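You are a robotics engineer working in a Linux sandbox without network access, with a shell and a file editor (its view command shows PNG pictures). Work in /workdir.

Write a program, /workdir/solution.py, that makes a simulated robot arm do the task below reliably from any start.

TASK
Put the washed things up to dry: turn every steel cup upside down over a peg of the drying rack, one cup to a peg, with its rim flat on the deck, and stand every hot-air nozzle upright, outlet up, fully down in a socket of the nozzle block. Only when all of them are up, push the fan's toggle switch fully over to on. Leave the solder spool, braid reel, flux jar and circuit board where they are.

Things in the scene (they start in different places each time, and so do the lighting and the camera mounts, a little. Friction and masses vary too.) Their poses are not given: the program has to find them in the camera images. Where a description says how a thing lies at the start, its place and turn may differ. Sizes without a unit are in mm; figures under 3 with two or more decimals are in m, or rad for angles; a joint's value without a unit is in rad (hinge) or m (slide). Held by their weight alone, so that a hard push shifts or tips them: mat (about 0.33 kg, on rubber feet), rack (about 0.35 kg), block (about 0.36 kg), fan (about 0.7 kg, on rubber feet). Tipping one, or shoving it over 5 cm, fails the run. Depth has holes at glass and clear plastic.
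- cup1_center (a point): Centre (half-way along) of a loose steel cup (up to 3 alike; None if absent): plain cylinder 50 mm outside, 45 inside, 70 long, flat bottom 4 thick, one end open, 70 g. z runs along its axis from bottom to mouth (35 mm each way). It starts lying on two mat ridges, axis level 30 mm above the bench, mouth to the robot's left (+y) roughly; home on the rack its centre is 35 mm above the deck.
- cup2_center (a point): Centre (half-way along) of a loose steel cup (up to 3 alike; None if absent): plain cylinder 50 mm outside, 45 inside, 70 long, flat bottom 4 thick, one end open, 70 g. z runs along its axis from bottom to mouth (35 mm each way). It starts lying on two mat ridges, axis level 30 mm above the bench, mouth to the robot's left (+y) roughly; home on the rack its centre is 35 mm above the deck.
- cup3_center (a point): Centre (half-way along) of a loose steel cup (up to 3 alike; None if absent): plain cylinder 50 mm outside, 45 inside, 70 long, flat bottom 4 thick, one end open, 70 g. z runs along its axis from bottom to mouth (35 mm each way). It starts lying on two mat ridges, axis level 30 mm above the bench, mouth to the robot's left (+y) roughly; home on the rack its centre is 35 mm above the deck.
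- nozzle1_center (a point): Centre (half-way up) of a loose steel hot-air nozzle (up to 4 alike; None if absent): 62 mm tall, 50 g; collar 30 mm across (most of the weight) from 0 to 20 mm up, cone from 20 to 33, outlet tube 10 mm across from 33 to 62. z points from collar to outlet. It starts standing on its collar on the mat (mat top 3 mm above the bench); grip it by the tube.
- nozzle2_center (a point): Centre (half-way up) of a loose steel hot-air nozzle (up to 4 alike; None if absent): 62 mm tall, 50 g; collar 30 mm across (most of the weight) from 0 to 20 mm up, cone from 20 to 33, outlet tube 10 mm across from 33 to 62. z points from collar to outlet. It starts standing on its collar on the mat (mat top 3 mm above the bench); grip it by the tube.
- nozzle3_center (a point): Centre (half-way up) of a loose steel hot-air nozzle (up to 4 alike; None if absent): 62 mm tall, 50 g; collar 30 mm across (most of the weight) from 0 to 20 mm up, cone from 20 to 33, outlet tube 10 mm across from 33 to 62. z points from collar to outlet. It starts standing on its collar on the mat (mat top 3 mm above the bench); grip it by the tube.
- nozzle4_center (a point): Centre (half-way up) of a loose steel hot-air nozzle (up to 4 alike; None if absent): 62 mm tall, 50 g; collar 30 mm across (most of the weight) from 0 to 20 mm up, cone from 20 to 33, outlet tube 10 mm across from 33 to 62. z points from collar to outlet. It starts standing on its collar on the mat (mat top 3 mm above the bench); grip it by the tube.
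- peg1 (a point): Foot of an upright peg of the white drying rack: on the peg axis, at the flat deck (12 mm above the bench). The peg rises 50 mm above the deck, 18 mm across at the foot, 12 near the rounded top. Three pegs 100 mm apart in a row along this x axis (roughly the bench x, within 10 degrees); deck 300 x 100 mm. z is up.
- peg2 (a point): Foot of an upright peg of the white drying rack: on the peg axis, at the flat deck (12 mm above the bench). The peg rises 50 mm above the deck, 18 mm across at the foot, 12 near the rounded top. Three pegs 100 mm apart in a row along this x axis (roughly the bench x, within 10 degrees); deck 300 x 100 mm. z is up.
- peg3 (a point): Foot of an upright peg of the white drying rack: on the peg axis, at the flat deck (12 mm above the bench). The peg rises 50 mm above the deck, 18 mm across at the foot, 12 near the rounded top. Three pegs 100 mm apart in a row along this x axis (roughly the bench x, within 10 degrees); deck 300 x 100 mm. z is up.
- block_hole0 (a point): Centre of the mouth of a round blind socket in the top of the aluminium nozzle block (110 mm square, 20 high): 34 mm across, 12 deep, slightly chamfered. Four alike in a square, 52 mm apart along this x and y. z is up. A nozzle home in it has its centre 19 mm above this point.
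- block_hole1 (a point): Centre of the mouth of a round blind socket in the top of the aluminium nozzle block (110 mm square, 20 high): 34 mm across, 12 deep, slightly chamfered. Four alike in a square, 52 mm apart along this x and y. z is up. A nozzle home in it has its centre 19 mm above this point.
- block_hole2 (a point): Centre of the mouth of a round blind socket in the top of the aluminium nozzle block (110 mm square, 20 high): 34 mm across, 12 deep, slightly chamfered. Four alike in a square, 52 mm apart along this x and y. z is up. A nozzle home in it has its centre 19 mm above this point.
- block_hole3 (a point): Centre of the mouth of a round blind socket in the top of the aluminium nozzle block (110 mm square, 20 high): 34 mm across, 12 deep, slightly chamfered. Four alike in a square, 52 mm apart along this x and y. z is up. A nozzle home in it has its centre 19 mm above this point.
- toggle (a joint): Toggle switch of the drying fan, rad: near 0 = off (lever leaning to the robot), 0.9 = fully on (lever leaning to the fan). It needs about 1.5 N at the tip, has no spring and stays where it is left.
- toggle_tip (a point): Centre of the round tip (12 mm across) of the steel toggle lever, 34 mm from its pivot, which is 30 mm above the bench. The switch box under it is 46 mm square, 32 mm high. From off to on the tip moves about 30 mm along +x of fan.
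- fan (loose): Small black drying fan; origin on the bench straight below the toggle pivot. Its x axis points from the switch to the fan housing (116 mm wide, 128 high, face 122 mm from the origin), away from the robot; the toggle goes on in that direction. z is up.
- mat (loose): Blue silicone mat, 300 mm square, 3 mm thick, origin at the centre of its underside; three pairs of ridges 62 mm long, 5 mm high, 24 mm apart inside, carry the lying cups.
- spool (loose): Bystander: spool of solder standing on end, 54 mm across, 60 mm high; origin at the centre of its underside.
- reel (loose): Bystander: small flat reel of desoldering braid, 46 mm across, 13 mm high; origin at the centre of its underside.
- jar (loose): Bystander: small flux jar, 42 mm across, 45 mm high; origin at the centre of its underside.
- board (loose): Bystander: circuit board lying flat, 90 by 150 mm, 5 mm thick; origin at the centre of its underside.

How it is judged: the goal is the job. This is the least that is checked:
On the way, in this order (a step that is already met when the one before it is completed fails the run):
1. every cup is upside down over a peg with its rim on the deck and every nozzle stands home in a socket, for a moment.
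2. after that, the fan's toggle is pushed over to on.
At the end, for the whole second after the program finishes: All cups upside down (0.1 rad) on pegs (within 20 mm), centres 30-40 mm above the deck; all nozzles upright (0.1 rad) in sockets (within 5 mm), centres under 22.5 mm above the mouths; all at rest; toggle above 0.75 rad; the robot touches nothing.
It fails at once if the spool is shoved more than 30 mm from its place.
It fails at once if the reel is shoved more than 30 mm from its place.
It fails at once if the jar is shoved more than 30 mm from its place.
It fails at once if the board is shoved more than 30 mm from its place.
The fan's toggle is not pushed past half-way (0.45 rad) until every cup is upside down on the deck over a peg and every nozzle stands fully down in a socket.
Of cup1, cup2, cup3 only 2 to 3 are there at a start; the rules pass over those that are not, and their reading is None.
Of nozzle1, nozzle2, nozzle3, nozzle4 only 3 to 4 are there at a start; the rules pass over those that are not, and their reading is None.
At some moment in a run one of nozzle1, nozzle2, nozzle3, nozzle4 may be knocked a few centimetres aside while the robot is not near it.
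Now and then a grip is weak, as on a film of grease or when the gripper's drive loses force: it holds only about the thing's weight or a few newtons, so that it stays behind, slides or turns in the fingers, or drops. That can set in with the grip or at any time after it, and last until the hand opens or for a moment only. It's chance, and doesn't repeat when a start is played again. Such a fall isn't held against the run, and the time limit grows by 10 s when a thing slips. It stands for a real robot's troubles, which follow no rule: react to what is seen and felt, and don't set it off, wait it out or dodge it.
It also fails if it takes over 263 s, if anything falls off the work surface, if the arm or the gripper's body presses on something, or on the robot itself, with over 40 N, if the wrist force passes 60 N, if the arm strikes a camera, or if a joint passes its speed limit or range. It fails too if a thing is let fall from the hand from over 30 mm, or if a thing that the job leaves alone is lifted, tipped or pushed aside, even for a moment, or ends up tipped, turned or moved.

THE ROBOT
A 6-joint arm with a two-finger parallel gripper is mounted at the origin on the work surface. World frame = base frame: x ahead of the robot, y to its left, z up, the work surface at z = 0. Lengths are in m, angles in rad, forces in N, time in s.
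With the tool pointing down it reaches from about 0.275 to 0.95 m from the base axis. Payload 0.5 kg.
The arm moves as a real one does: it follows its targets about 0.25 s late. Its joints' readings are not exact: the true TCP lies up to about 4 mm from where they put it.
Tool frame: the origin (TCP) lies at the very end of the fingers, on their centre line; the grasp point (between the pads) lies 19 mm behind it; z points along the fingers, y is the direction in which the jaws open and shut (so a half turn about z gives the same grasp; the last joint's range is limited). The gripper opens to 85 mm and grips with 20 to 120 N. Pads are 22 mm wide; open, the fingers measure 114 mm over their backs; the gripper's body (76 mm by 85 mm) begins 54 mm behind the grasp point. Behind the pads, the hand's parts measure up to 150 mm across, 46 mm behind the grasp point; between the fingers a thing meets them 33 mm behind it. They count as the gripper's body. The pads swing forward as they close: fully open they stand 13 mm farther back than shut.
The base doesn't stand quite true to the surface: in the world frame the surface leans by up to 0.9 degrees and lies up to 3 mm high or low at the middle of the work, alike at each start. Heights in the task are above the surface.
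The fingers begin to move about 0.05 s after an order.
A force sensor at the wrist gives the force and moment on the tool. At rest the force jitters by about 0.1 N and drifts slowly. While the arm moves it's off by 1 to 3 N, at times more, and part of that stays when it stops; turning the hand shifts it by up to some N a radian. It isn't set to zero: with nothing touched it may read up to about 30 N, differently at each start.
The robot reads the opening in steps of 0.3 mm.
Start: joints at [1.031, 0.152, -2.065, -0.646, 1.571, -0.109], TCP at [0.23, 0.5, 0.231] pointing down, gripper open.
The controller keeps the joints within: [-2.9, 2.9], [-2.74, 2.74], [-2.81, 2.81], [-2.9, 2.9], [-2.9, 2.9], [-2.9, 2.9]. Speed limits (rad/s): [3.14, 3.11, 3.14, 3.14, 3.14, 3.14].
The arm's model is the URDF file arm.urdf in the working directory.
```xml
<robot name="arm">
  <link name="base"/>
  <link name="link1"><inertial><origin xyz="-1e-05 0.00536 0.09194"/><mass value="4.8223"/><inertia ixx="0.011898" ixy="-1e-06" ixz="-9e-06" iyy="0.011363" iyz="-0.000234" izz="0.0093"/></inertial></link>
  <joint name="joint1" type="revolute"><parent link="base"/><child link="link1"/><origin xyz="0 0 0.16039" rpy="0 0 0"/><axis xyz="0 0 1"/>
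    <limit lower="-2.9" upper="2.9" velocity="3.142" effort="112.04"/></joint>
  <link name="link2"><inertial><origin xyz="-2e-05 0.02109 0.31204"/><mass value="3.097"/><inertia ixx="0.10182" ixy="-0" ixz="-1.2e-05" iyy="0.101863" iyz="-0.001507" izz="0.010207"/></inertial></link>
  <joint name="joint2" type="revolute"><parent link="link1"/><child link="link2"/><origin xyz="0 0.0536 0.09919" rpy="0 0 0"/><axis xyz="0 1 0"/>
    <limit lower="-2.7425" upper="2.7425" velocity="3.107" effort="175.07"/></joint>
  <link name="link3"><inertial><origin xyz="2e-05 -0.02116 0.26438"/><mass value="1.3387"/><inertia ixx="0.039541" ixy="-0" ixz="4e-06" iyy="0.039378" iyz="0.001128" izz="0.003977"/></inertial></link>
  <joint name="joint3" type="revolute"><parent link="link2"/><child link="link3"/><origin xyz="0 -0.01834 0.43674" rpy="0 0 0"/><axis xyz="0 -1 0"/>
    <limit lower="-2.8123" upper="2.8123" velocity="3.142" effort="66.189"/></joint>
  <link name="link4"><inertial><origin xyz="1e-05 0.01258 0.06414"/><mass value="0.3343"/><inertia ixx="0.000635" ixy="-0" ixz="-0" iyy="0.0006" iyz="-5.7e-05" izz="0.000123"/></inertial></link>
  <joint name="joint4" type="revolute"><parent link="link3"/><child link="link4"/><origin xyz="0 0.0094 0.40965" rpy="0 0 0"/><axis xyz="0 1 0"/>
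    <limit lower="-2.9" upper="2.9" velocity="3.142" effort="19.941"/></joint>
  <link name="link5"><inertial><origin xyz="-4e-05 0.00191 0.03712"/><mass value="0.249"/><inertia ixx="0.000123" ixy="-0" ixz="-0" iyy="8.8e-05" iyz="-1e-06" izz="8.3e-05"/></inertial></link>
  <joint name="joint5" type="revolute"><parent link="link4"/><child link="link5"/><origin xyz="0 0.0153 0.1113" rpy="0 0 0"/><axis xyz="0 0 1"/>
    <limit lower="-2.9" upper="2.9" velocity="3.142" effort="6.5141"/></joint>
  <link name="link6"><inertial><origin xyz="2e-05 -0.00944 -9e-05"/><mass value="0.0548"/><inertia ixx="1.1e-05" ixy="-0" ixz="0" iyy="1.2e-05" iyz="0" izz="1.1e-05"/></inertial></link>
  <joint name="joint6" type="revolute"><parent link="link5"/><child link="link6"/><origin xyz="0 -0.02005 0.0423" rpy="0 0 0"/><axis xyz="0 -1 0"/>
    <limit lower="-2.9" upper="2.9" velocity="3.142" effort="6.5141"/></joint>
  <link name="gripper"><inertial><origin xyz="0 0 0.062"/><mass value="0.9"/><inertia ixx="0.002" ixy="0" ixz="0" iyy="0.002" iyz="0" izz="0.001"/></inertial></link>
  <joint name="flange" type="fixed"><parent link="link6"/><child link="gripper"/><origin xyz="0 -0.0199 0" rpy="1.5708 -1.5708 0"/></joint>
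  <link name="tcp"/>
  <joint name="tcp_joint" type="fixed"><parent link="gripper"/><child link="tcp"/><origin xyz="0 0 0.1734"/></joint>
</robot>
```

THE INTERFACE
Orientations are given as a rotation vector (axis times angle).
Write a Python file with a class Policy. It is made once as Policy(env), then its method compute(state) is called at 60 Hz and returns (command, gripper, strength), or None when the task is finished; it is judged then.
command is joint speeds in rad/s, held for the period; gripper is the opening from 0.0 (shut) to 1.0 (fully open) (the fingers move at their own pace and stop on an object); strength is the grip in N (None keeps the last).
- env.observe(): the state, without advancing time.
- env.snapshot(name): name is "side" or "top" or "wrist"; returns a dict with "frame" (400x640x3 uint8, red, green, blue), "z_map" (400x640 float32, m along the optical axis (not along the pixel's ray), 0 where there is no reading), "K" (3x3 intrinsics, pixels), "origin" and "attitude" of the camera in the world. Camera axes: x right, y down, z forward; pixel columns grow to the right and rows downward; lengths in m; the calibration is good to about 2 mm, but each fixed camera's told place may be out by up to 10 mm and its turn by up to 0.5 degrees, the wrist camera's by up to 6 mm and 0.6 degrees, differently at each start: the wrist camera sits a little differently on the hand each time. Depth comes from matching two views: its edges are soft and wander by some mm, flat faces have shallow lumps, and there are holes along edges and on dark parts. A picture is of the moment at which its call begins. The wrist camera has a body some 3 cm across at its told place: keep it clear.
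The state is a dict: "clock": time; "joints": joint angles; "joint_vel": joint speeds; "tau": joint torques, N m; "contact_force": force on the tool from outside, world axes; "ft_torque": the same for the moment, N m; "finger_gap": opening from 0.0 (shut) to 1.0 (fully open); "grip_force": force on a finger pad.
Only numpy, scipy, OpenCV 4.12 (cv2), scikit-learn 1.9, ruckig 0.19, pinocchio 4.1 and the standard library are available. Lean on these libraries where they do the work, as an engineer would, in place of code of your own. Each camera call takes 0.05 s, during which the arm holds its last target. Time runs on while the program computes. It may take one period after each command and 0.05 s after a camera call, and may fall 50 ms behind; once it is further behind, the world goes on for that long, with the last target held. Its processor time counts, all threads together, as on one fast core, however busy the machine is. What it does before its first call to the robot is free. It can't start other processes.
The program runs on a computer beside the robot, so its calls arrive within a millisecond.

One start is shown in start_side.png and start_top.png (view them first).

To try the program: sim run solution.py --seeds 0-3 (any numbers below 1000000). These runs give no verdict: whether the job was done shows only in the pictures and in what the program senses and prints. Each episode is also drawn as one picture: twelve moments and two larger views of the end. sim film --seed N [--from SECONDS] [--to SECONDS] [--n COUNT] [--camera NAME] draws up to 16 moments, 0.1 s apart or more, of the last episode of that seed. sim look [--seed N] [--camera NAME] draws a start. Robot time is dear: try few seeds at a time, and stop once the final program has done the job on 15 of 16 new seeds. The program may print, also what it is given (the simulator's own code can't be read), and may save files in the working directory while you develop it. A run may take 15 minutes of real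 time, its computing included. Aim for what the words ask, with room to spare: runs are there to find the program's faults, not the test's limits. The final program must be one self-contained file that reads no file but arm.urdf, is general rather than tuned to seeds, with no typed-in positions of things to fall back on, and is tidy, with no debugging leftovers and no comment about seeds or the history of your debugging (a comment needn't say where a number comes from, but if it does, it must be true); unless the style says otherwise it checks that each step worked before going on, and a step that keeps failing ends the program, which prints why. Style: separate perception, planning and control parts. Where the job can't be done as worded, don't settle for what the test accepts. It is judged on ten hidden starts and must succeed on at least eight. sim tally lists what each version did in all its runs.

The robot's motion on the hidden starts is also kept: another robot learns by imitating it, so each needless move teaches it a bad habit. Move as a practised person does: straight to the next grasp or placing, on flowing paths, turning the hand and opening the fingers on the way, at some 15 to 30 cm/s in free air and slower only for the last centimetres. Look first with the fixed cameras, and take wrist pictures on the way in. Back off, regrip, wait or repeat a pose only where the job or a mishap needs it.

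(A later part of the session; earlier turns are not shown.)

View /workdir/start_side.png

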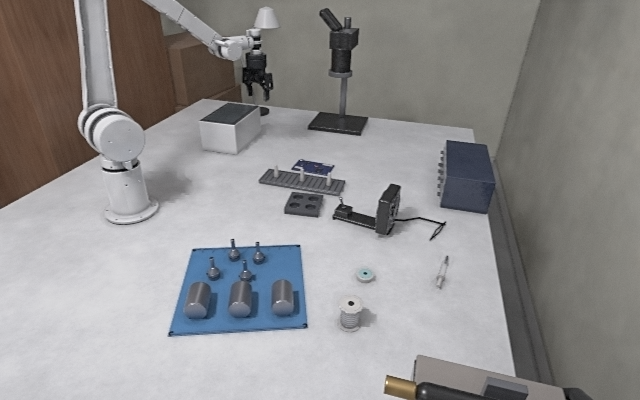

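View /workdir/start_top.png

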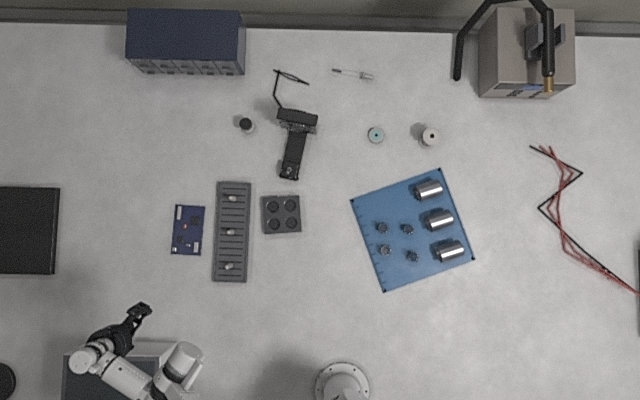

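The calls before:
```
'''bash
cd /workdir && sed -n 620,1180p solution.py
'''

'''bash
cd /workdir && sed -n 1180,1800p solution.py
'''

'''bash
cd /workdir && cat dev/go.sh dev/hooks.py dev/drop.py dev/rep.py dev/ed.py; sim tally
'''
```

```text
        if top.sum() < 300:
            return None
        pose = shifted(guess, (commonest(z[top], 0.003) - BLOCK_HEIGHT) * EZ)
        for band, axes in ((0.02, [EZ]), (0.005, np.eye(3))):
            x, y, z = local(pose, points).T
            to_rim = np.abs(np.hypot(np.abs(x) - 0.026, np.abs(y) - 0.026) - SOCKET_RADIUS)
            to_side = np.abs(np.maximum(np.abs(x), np.abs(y)) - 0.055)
            near = (np.minimum(to_rim, to_side) < band) & (z < BLOCK_HEIGHT + 0.004)
            pose, share = fit_shape(points[near], block_distance, pose, axes, count=1000)
        return pose if share > 0.8 else None

    def item(self, kind, guess, search):
        """A thing that lies as expected, within `search` of where it is expected."""
        centre, axis = guess.translation, axis_of(guess)
        floor = centre[2] - kind.reach_below(axis)
        upright = abs(axis[2]) > 0.97
        if upright and kind is NOZZLE:
            points = self.around(centre, search + 0.01, 60000)
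            tubes = [lump for lump in lumps_of(points[np.abs(points[:, 2] - floor - 0.065) < 0.025])
                     if np.ptp(lump[:, :2], axis=0).max() < 0.02]
            if not tubes:
                return None
            tube = min(tubes, key=lambda lump: norm(lump.mean(axis=0)[:2] - centre[:2]))
            top = np.percentile(tube[:, 2], 95)
            guess = axis_pose([*tube.mean(axis=0)[:2], top - kind.half_length], axis)
        axes = [] if upright else [EZ] if abs(axis[2]) < 0.1 else guess.rotation.T[:2]
        points = self.around(guess.translation, 0.03 if upright and kind is NOZZLE else 0.055, 8000)
        pose = guess
        for band in (0.006 if upright and kind is NOZZLE else 0.016, 0.005):
            floor = pose.translation[2] - kind.reach_below(axis_of(pose))
            near = points[(points[:, 2] > floor + SOCKET_DEPTH + 0.003)
                          & (kind.distance(local(pose, points)) < band)]
            pose, _ = fit_shape(near, kind.distance, pose, axes)
        own = local(pose, near)
        on = kind.wall_distance(own) < 0.002
        whole = on.sum() > 60 and on.mean() > 0.75 and np.ptp(own[on], axis=0).max() > 0.035
        return pose if whole else None

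    def unknown_item(self, kind, points, place):
        """A thing among points that may lie any way. Yields between fits, to spread the work."""
        lumps = lumps_of(points)
        if not lumps:
            return None
        lump = max(lumps, key=lambda lump: len(lump) / (0.02 + norm(lump.mean(axis=0)[:2] - place[:2])))
        lump = thinned(lump, 3000)
        middle = (lump.min(axis=0) + lump.max(axis=0)) / 2
        top = np.percentile(lump[:, 2], 98)
        long, across = np.linalg.eigh(np.cov(lump[:, :2].T))[1].T[::-1]
        axes = [np.r_[way, 0.0] for way in (long, -long, across, -across)] + [EZ, -EZ]
        fits = []
        for axis in axes:
            guess = axis_pose([*middle[:2], top - kind.reach_below(-axis)], axis)
            pose, _ = fit_shape(lump, kind.distance, guess, guess.rotation.T[:2], count=400)
            off = kind.wall_distance(local(pose, lump))
            fits.append((np.minimum(off, 0.004).mean(), np.mean(off < 0.002), pose))
            yield
        _, share, pose = min(fits, key=lambda fit: fit[0])
        if share < 0.6:
            return None
        return self._by_its_mouth(pose) if kind is CUP else pose

    def sees_an_end(self, cup):
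        """Whether one end of a cup faces the camera well enough to tell if it is open."""
        eye = local(cup, self.eye)
        return abs(eye[2]) - CUP.half_length > 0.3 * norm(eye[:2])

    def _by_its_mouth(self, pose):
        """A cup's pose the right way round: the end that faces the camera is either open or shut."""
        toward = axis_of(pose) * np.sign(axis_of(pose) @ (self.eye - pose.translation))
        points = local(axis_pose(pose.translation, toward), self.around(pose.translation, 0.045))
        off_axis, depth = norm(points[:, :2]), CUP.half_length - points[:, 2]
        shut = np.sum((off_axis < 0.019) & (np.abs(depth) < 0.003))
        hollow = np.sum((off_axis < 0.0232) & (depth > 0.005) & (depth < 0.069))
        return axis_pose(pose.translation, -toward if shut > 0.3 * hollow + 20 else toward)

    def held(self, kind, expected, swings=(0.0,)):
        """Pose in the tool frame of the thing between the pads, or None if it is not found.

        swings: angles by which it may have turned in the fingers.
        """
        points = self.around((self.tcp * expected).translation, 0.06, 60000)
        lowest = (self.tcp * expected).translation[2] - kind.reach_below(axis_of(self.tcp * expected))
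        points = local(self.tcp, points[points[:, 2] > lowest + 0.004])
        points = thinned(points[np.abs(points[:, 1]) < kind.radius + 0.002], 4000)
        pivot, best, most = placed(expected, kind.grip_at * EZ), None, 150
        for swing in swings:
            turn = pin.exp3(swing * EY)
            pose = pin.SE3(turn, pivot - turn @ pivot) * expected
            for band in (0.012, 0.004):
                near = points[kind.distance(local(pose, points)) < band]
                pose, share = fit_shape(near, kind.distance, pose, [EY])
            if angle_between(axis_of(pose), axis_of(expected)) < 0.035:
                pose, share = fit_shape(near, kind.distance, pin.SE3(expected.rotation, pose.translation))
            if share > 0.7 and share * len(near) > most:
                best, most = pose, share * len(near)
        return best

    def toggle(self, fan):
        """The fan's pose, centred on the lid of its switch box, and the lever's angle."""
        points = local(fan, self.around(fan.translation, 0.055))
        lid = points[(norm(points[:, :2]) < 0.05) & (np.abs(points[:, 2] - SWITCH_HEIGHT) < 0.009)]
        if len(lid) < 300:
            return None
        height = commonest(lid[:, 2])
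        edges = np.percentile(lid[np.abs(lid[:, 2] - height) < 0.0012, :2], [1, 99], axis=0)
        origin = np.r_[edges.mean(axis=0), height - SWITCH_HEIGHT]
        x, y, z = (points - origin).T
        crown = (points - origin)[(np.abs(x) < 0.03) & (np.abs(y) < 0.012) & (z > 0.059) & (z < 0.075)]
        if np.abs(edges[1] - edges[0] - 0.043).max() > 0.005 or len(crown) < 40:
            return None
        ball, share = fit_shape(crown, lambda p: norm(p) - BALL_RADIUS,
                                pin.SE3(np.eye(3), crown.mean(axis=0) - 0.004 * EZ))
        angle = np.arcsin(np.clip(ball.translation[0] / LEVER_LENGTH, -1, 1)) + TOGGLE_ON / 2
        return (shifted(fan, fan.rotation @ origin), angle) if share > 0.6 else None


class Scene:
    """What is known of the bench, from both cameras."""

    def __init__(self, top, bench_height):
        self.top = top
        self.first_trim = bench_height * EZ
        self.anchors = {}         # (place in the map, trim there) of things the wrist camera measured
        self.rack, self.block, self.fan = Fixture(top.rack), Fixture(top.block), Fixture(top.fan)
        self.items = top.items
        self.starts = {item: item.pose.copy() for item in self.items}
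        self.berths = ([Berth(CUP, self.rack, foot + CUP.home_height * EZ) for foot in PEGS]
                       + [Berth(NOZZLE, self.block, mouth + NOZZLE.home_height * EZ) for mouth in SOCKETS])
        for kind in (CUP, NOZZLE):
            count = sum(item.kind is kind for item in self.items)
            if not 0 < count <= len(self.free_berths(kind)):
                raise GiveUp(f"the top camera shows {count} {kind.name}s")

    def trim(self, places):
        """World less map at these places, taken from the nearest things seen by both cameras."""
        if not self.anchors:
            return np.broadcast_to(self.first_trim, np.shape(places))
        spots, trims = np.array(list(self.anchors.values())).transpose(1, 0, 2)
        weights = (norm(places[..., None, :2] - spots[:, :2]) ** 2 + 0.06 ** 2) ** -2.0
        return weights @ trims / weights.sum(axis=-1, keepdims=True)

    def to_world(self, pose):
        return shifted(pose, self.trim(pose.translation))

    def to_map(self, pose):
        return shifted(pose, -self.trim(pose.translation))

    def world(self, thing):
        """Pose in the world of an item or a fixture."""
        if isinstance(thing, Fixture) and thing.measured is not None:
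            return thing.measured
        return self.to_world(thing.pose)

    def centre(self, berth):
        return placed(self.world(berth.fixture), berth.point)

    def free_berths(self, kind):
        taken = [item.home for item in self.items]
        return [berth for berth in self.berths if berth.kind is kind and berth not in taken]

    def loose(self):
        return [item for item in self.items if item.home is None]

    def note_fixture(self, fixture, pose):
        if pose is None or norm(pose.translation - self.world(fixture).translation) > 0.03:
            return False
        fixture.measured = pose
        self.anchors[fixture] = (fixture.pose.translation, pose.translation - fixture.pose.translation)
        return True

    def note_item(self, item, pose):
        """Take a wrist measurement; that of a thing still in its first place also trims the map."""
        start = self.starts[item]
        if item.failures == 0 and norm(pose.translation - self.to_world(start).translation) < MOVED:
            self.anchors[item] = (start.translation, pose.translation - start.translation)
        item.pose, item.fix = self.to_map(pose), Fix.KNOWN

    def settle(self, item, berth):
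        for other in self.items:
            other.blocked = False
        item.home, item.fix = berth, Fix.KNOWN
        item.pose = axis_pose(placed(berth.fixture.pose, berth.point), -EZ)

    def is_home(self, pose, berth):
        off = pose.translation - self.centre(berth)
        return (norm(off[:2]) < berth.kind.play and abs(off[2]) < 0.0035
                and angle_between(axis_of(pose), -EZ) < 0.08)

    def heights(self, items):
        """The height map with these items on it."""
        skins = [placed(item.pose, item.kind.skin) for item in items]
        heights = Grid.heights(np.vstack([np.zeros((1, 3)), *skins]))
        return np.maximum(self.top.ground, cv2.morphologyEx(heights, cv2.MORPH_CLOSE, disc(2)))

    def unexplained(self, points, item):
        """Those of some points in the world that belong to nothing known, unless to the item."""
        heights = self.heights(other for other in self.items if other is not item and other.fix is Fix.KNOWN)
        on_map = points - self.trim(points.mean(axis=0))
        under = cv2.dilate(heights, disc(2))[Grid.cells(on_map)]
        return points[(on_map[:, 2] > np.maximum(under + 0.006, 0.012)) & (on_map[:, 2] < 0.12)]

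    def review(self, shot, hand, lost=None):
        """Follow things that have moved, in a top picture. True if the lost item is found."""
        found, in_view = self.top.survey(shot, hand - self.trim(hand))

        def distance(a, b):
            return norm((a.pose.translation - b.pose.translation)[:2]) + (a.kind is not b.kind)

        missing = []
        for item in self.items:
            if item is lost:
                continue
            match = min(found, key=lambda seen: distance(seen, item), default=None)
            if match is not None and distance(match, item) < (item.kind.radius + 0.01 if item.home else MOVED):
                found.remove(match)
            elif in_view(item.pose.translation):
                missing.append(item)
        moved = []
        for item in missing + ([lost] if lost else []):
            match = min(found, key=lambda seen: distance(seen, item), default=None)
            if match is not None and match.kind is item.kind:
                found.remove(match)
                item.pose, item.home = match.pose, None
                stands = (item.kind is NOZZLE and axis_of(item.pose)[2] < -0.9
                          and item.pose.translation[2] < NOZZLE.half_length + 0.006)
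                item.fix = Fix.KNOWN if stands and item.failures < 2 else Fix.SIGHTED
                moved.append(item)
        return lost in moved


# ======================================================================================
# Planning
# ======================================================================================

class Kinematics:
    def __init__(self):
        self.model = pin.buildModelFromUrdf("arm.urdf")
        self.data = self.model.createData()
        self.tcp = self.model.getFrameId("tcp")
        self.limit = self.model.upperPositionLimit - 0.12

    def pose(self, q):
        pin.framesForwardKinematics(self.model, self.data, q)
        return self.data.oMf[self.tcp].copy()

    def joints_near(self, pose, q, steps=3):
        """Newton steps from q towards the pose."""
        for _ in range(steps):
            now = self.pose(q)
            error = np.concatenate([pose.translation - now.translation,
                                    pin.log3(pose.rotation @ now.rotation.T)])
            if error @ error < 1e-12:
                break
            jacobian = pin.computeFrameJacobian(self.model, self.data, q, self.tcp, pin.LOCAL_WORLD_ALIGNED)
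            step = np.linalg.solve(jacobian.T @ jacobian + 1e-7 * np.eye(6), jacobian.T @ error)
            q = q + step / max(1.0, np.abs(step).max() / 0.5)
        return q

    def wrist_offset(self, q, elbow_error):
        """Turn of joints 4 and 5 that undoes the level shift by which an elbow error moves the load."""
        jacobian = pin.computeFrameJacobian(self.model, self.data, q, self.tcp, pin.LOCAL_WORLD_ALIGNED)
        level = (jacobian[:3] - pin.skew(0.035 * axis_of(self.pose(q))) @ jacobian[3:])[:2]
        return np.linalg.lstsq(level[:, 3:5], -level[:, 2] * elbow_error, rcond=0.2)[0]

    def joints(self, pose):
        """Elbow-up joints for a pose, or None if the arm cannot take it with room to spare."""
        azimuth = np.arctan2(pose.translation[1], pose.translation[0])
        heading = np.arctan2(pose.rotation[0, 1], -pose.rotation[1, 1])
        roll = (azimuth - heading + np.pi) % (2 * np.pi) - np.pi
        q = self.joints_near(pose, np.array([azimuth, 0.45, -2.05, -0.93, np.pi / 2, roll]), 15)
        q[5] = (q[5] + np.pi) % (2 * np.pi) - np.pi
        reached = norm(self.pose(q).translation - pose.translation) < 1e-4
        wrist = self.data.oMi[4].translation
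        roomy = wrist[2] > 0.15 and norm(wrist[:2]) > 0.14 and q[2] < -0.3 and 0.4 < q[4] < np.pi - 0.4
        return q if reached and roomy and np.all(np.abs(q) < self.limit) else None


@lru_cache
def hand_points(gap):
    """Points on the hand and its camera, in the tool frame."""
    def ring(z, half_x, low_y, high_y, middle_x=0.0):
        xs = np.linspace(-half_x, half_x, 2 + int(half_x / 0.006)) + middle_x
        ys = np.linspace(low_y, high_y, 2 + int((high_y - low_y) / 0.012))
        return [[x, y, z] for x in xs for y in ys if x in xs[[0, -1]] or y in ys[[0, -1]]]

    tip, inner = -pad_setback(gap), gap / 2
    finger = np.array(ring(tip, PAD_HALF_WIDTH, inner, inner + 0.008)
                      + ring(tip - 0.010, PAD_HALF_WIDTH, inner, inner + 0.0145)
                      + ring(tip - 0.025, PAD_HALF_WIDTH, inner, inner + 0.0145)
                      + ring(tip - 0.040, 0.014, inner, inner + 0.018)
                      + ring(tip - 0.052, 0.018, inner, inner + 0.033)
                      + ring(-0.090, 0.018, 0.040, 0.072))
    body = [ring(z, 0.038, -0.043, 0.043) for z in (-0.073, -0.100, -0.135, -0.175)]
    camera = [ring(z, 0.021, -0.010, 0.032, 0.070) for z in (-0.123, -0.163)]
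    return np.vstack([finger, finger * [1, -1, 1], *body, *camera, ring(-0.22, 0.05, -0.05, 0.05)])


class Obstacles:
    """The height map, with the things on it, widened by a series of margins."""
    MARGINS = (0.0, 0.004, 0.008, 0.012, 0.016)

    def __init__(self, scene, without=None):
        self.trim = scene.trim
        heights = scene.heights(other for other in scene.items if other is not without)
        self.maps = [cv2.dilate(heights, disc(round(margin / Grid.CELL))) for margin in self.MARGINS]

    def margin(self, points, floor):
        """The sideways room that points have from whatever stands above the floor; None if none."""
        trim = self.trim(points[0])
        points = points - trim
        cells = Grid.cells(points)
        room = None
        for margin, heights in zip(self.MARGINS, self.maps):
            under = heights[cells]
            if np.any((under > floor - trim[2] + 0.006) & (points[:, 2] < under + margin / 2)):
                break
            room = margin
        return room

    def headroom(self, points):
        """The least height of points over what is below or nearly below them."""
        points = points - self.trim(points[0])
        return float(np.min(points[:, 2] - self.maps[3][Grid.cells(points)]))


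class Route:
    """A rounded way through corner points, on which the hand turns between two attitudes.

    Its parameter is the time it takes at full pace; the controller adds the start and the stop.
    """
    SPEED, JOINT_SPEED, SIDEWAYS = 0.27, 1.5, 1.0

    def __init__(self, kinematics, q_start, q_goal, corners=(), rise=0.0, drop=0.0, steady=0.0):
        """rise, drop: lengths that stay straight at the ends; steady: last length without turning."""
        self.kinematics, self.q_start, self.q_goal = kinematics, q_start, q_goal
        self.goal = kinematics.pose(q_goal)
        line = self._rounded([kinematics.pose(q_start).translation, *corners, self.goal.translation], rise, drop)
        along = np.r_[0.0, np.cumsum(norm(np.diff(line, axis=0)) + 1e-9)]
        self.along = np.linspace(0.0, along[-1], 12 + int(along[-1] / 0.005))
        self.points = np.column_stack([np.interp(self.along, along, column) for column in line.T])
        spare = along[-1] - rise - steady
        first, last = (rise, rise + 0.92 * spare) if spare > 0.01 else (0.0, along[-1])
        turn = np.clip((self.along - first) / (last - first), 0.0, 1.0)
        self.turn = turn ** 2 * (3 - 2 * turn)

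    @staticmethod
    def _rounded(corners, rise, drop):
        corners = np.array(corners)
        corners = corners[np.r_[True, norm(np.diff(corners, axis=0)) > 1e-5]]
        line, t = [corners[:1]], np.linspace(0, 1, 24)[:, None]
        for i in range(1, len(corners) - 1):
            ends = []
            for j, straight in ((i - 1, rise), (i + 1, drop)):
                leg = corners[j] - corners[i]
                room = norm(leg) - straight if j in (0, len(corners) - 1) else norm(leg) / 2
                ends.append(corners[i] + unit(leg) * np.clip(room, 0.0, 0.13))
            line.append((1 - t) ** 2 * ends[0] + 2 * t * (1 - t) * corners[i] + t ** 2 * ends[1])
        return np.vstack(line + [corners[-1:]])

    def _pose(self, point, turn):
        attitude = self.kinematics.pose(self.q_start + turn * (self.q_goal - self.q_start))
        return pin.SE3(attitude.rotation, point)

    def sweep(self, body, skip_start, skip_end):
        """Points of a body, given in the tool frame, all along the way but for its ends."""
        free = np.flatnonzero((self.along > skip_start) & (self.along < self.along[-1] - skip_end))
        return [placed(self._pose(self.points[i], self.turn[i]), body) for i in free[::3]]

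    def paced(self, end_speed, creep=0.0):
        """Set the speeds: slower in bends, while the hand turns fast, and towards the end."""
        step = self.along[1]
        left = self.along[-1] - self.along
        bend = norm(np.gradient(np.gradient(self.points, step, axis=0), step, axis=0))
        turning = np.gradient(self.turn, step) * np.abs(self.q_goal - self.q_start).max()
        speed = np.minimum.reduce([np.full_like(left, self.SPEED), np.sqrt(self.SIDEWAYS / (bend + 1e-6)),
                                   self.JOINT_SPEED / (turning + 1e-6)])
        speed = ndimage.gaussian_filter1d(ndimage.minimum_filter1d(speed, 5), 2.5, mode="nearest")
        speed = np.minimum(speed, end_speed + 3.0 * np.maximum(left - creep, 0.0))
        times = np.r_[0.0, np.cumsum(2 * step / (speed[1:] + speed[:-1]))]
        self.spline = CubicSpline(times, np.c_[self.points, self.turn])
        self.duration = times[-1]
        self.times, self.left = times, left
        return self

    def time_before_end(self, distance):
        return float(np.interp(-distance, -self.left, self.times))

    def pose(self, time):
        *point, turn = self.spline(time)
        return self._pose(np.array(point), turn)


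@dataclass
class Grip:
    tool: pin.SE3       # in the world
    joints: np.ndarray
    hold: pin.SE3       # the thing in the tool frame
    gap: float
    raised: float       # how much shallower than usual


@dataclass
class Placing:
    cost: float
    joints: np.ndarray
    target: pin.SE3     # of the thing, in the world
    berth: Berth        # None where it is only laid down to be gripped anew
    gap: float


def tool_attitude(heading, tilt=0.0, flip=False):
    """The fingers point down and lean towards the heading; unflipped, the camera is on that side."""
    attitude = yawed(heading) @ pin.exp3(-tilt * EY) @ np.diag([1.0, -1.0, -1.0])
    return attitude @ yawed(np.pi) if flip else attitude


def stands_on_its_head(pose):
    return axis_of(pose)[2] > 0.8


class Planner:
    HEADINGS = np.radians(np.arange(-180, 180, 15))

    def __init__(self, kinematics, scene):
        self.kinematics, self.scene = kinematics, scene

    def next_item(self, tcp):
        """Cups first, as they are carried over the block; the nearest of a kind first."""
        return min(self.scene.loose(), key=lambda item: (
            item.blocked, item.fix, item.kind is not CUP,
            norm(self.scene.world(item).translation - tcp.translation)))

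    def berths_for(self, item):
        """Free berths, best first: the nearest peg, or the socket farthest from the mat."""
        berths = self.scene.free_berths(item.kind)
        if item.kind is CUP:
            x = self.scene.world(item).translation[0]
            return sorted(berths, key=lambda berth: abs(self.scene.centre(berth)[0] - x))
        return sorted(berths, key=lambda berth: -norm(self.scene.centre(berth) - self.scene.top.mat_centre))

    def _effort(self, q_from, q_to):
        """How much the hand and its last joint must turn."""
        turn = self.kinematics.pose(q_from).rotation.T @ self.kinematics.pose(q_to).rotation
        return norm(pin.log3(turn)) + 0.3 * abs(q_to[5] - q_from[5]) + 0.05 * q_to[5] ** 2

    def _rate(self, tool, q_from, gaps, floor, obstacles):
        """Cost of bringing the hand to a pose, its joints there, and the best of the given openings."""
        crowding = []
        for gap in gaps:
            margin = obstacles.margin(placed(tool, hand_points(gap)), floor)
            if margin is not None:
                crowding.append((2e6 * (Obstacles.MARGINS[-1] - margin) ** 3 + 0.5 * (gap != gaps[0]), gap))
                if crowding[-1][0] <= 0.5:
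                    break
        q = self.kinematics.joints(tool) if crowding else None
        if q is None:
            return np.inf, None, None
        return self._effort(q_from, q) + min(crowding)[0], q, min(crowding)[1]

    @staticmethod
    def grip_pose(kind, pose, attitude, raised=0.0):
        """Where the tool is to grip a thing, with its finger ends clear of the floor."""
        axis = axis_of(pose)
        point = pose.translation + axis * kind.grip_at * (-1 if stands_on_its_head(pose) else 1)
        height = point[2] - pose.translation[2] + kind.reach_below(axis)
        room = (height - 0.004 - PAD_HALF_WIDTH * abs(attitude[2, 0])) / -attitude[2, 2]
        depth = min(kind.grip_depth - raised, room + pad_setback(kind.grip_width))
        return pin.SE3(attitude, point + depth * attitude[:, 2])

    def _ways_to_grip(self, kind, pose):
        """(oddness, attitude, how much shallower than usual) of the grips worth trying.

        A lying thing is taken with the hand leaning half-way, so that it leans as much
        the other way once the thing is upright.
        """
        axis = axis_of(pose)
        lean = angle_between(axis, -EZ)
        if lean < 0.1:
            # With the camera facing away from the base, the hand hides nothing that lies ahead.
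            outward = np.arctan2(pose.translation[1], pose.translation[0]) / 2
            return [(min(2.0 * (heading - outward) ** 2, 1.5), tool_attitude(heading), 0.0)
                    for heading in self.HEADINGS]
        if stands_on_its_head(pose):
            upright = turn_onto(EZ, axis)
            return [(0.0, upright @ tool_attitude(heading, np.pi / 4, flip), 0.0)
                    for heading in self.HEADINGS[::2] for flip in (False, True)]
        return [(3 * abs(extra) + 100 * raised,
                 tool_attitude(np.arctan2(axis[1], axis[0]), lean / 2 + extra, flip), raised)
                for extra in (0.0, -0.14, 0.14, -0.28, 0.28, -0.42) for flip in (False, True)
                for raised in ((0.0, 0.006) if kind is CUP else (0.0,))]

    def grip(self, item, q_now):
        """The roomiest grip that needs little turning, on the way to the thing and on to its berth."""
        kind, pose = item.kind, self.scene.world(item)
        obstacles = Obstacles(self.scene, without=item)
        floor = pose.translation[2] - kind.reach_below(axis_of(pose))
        options = []
        for oddness, attitude, raised in self._ways_to_grip(kind, pose):
            tool = self.grip_pose(kind, pose, attitude, raised)
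            cost, q, gap = self._rate(tool, q_now, (kind.open_gap, kind.tight_gap), floor, obstacles)
            if q is not None:
                options.append((cost + oddness, Grip(tool, q, tool.inverse() * pose, gap, raised)))
        least_turn = min(angle_between(axis_of(pose), -EZ), np.pi / 2)
        best_cost, best = np.inf, None
        for cost, grip in sorted(options, key=lambda option: option[0]):
            if cost + least_turn + 0.25 > best_cost:
                break
            placing = self.placing(item, grip.hold, grip.joints, obstacles)
            if placing is not None and cost + placing.cost < best_cost:
                best_cost, best = cost + placing.cost, grip
        return best

    @staticmethod
    def placing_pose(hold, attitude, target):
        """The tool pose nearest an attitude that brings a held thing to the target pose."""
        attitude = turn_onto(attitude @ axis_of(hold), axis_of(target)) @ attitude
        return pin.SE3(attitude, target.translation - attitude @ hold.translation)

    def _places(self, item, hold):
        """(berth, target pose, attitudes of the tool) of the places where a held thing can go, best first.

        A cup held by its mouth end cannot be turned over in one go: it is first laid on free ridges.
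        """
        axis, scene = axis_of(hold), self.scene
        tilt, flip = np.arctan2(abs(axis[0]), axis[2]), axis[0] < 0
        if tilt < 1.9:
            attitudes = [tool_attitude(heading, tilt, not flip) for heading in self.HEADINGS]
            return [(berth, axis_pose(scene.centre(berth), -EZ), attitudes) for berth in self.berths_for(item)]
        others = [other.pose.translation for other in scene.items if other is not item]
        places = []
        for other, start in scene.starts.items():
            if other.kind is CUP and norm(np.array(others) - start.translation).min() > 0.055:
                for mouth in (axis_of(start), -axis_of(start)):
                    attitude = tool_attitude(np.arctan2(-mouth[1], -mouth[0]), tilt - np.pi / 2, not flip)
                    places.append((None, axis_pose(scene.to_world(start).translation, mouth), [attitude]))
        return places

    def placing(self, item, hold, q_from, obstacles):
        """The best way to put a held thing down, or None."""
        kind, now, best = item.kind, self.kinematics.pose(q_from).rotation, None
        for rank, (berth, target, attitudes) in enumerate(self._places(item, hold)):
            floor = target.translation[2] - kind.reach_below(axis_of(target))
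            for turn, attitude in sorted(((norm(pin.log3(now.T @ attitude)), attitude) for attitude in attitudes),
                                         key=lambda way: way[0]):
                if best is not None and turn + rank >= best.cost:
                    break
                tool = self.placing_pose(hold, attitude, target)
                cost, q, gap = self._rate(tool, q_from, (kind.open_gap, kind.tight_gap), floor, obstacles)
                if q is not None and (best is None or cost + rank < best.cost):
                    best = Placing(cost + rank, q, target, berth, gap)
        return best

    def route(self, q_start, q_goal, body, obstacles, rise, drop, run_in=()):
        """Up, across and down, no higher than it takes for the body's points to clear everything.

        run_in: points to pass on the way to the goal; the hand comes down at the first of them.
        """
        start, goal = (self.kinematics.pose(q).translation for q in (q_start, q_goal))
        tail = np.array([*run_in, goal])
        end, steady = tail[0], drop + norm(np.diff(tail, axis=0)).sum()
        across = norm((end - start)[:2])
```

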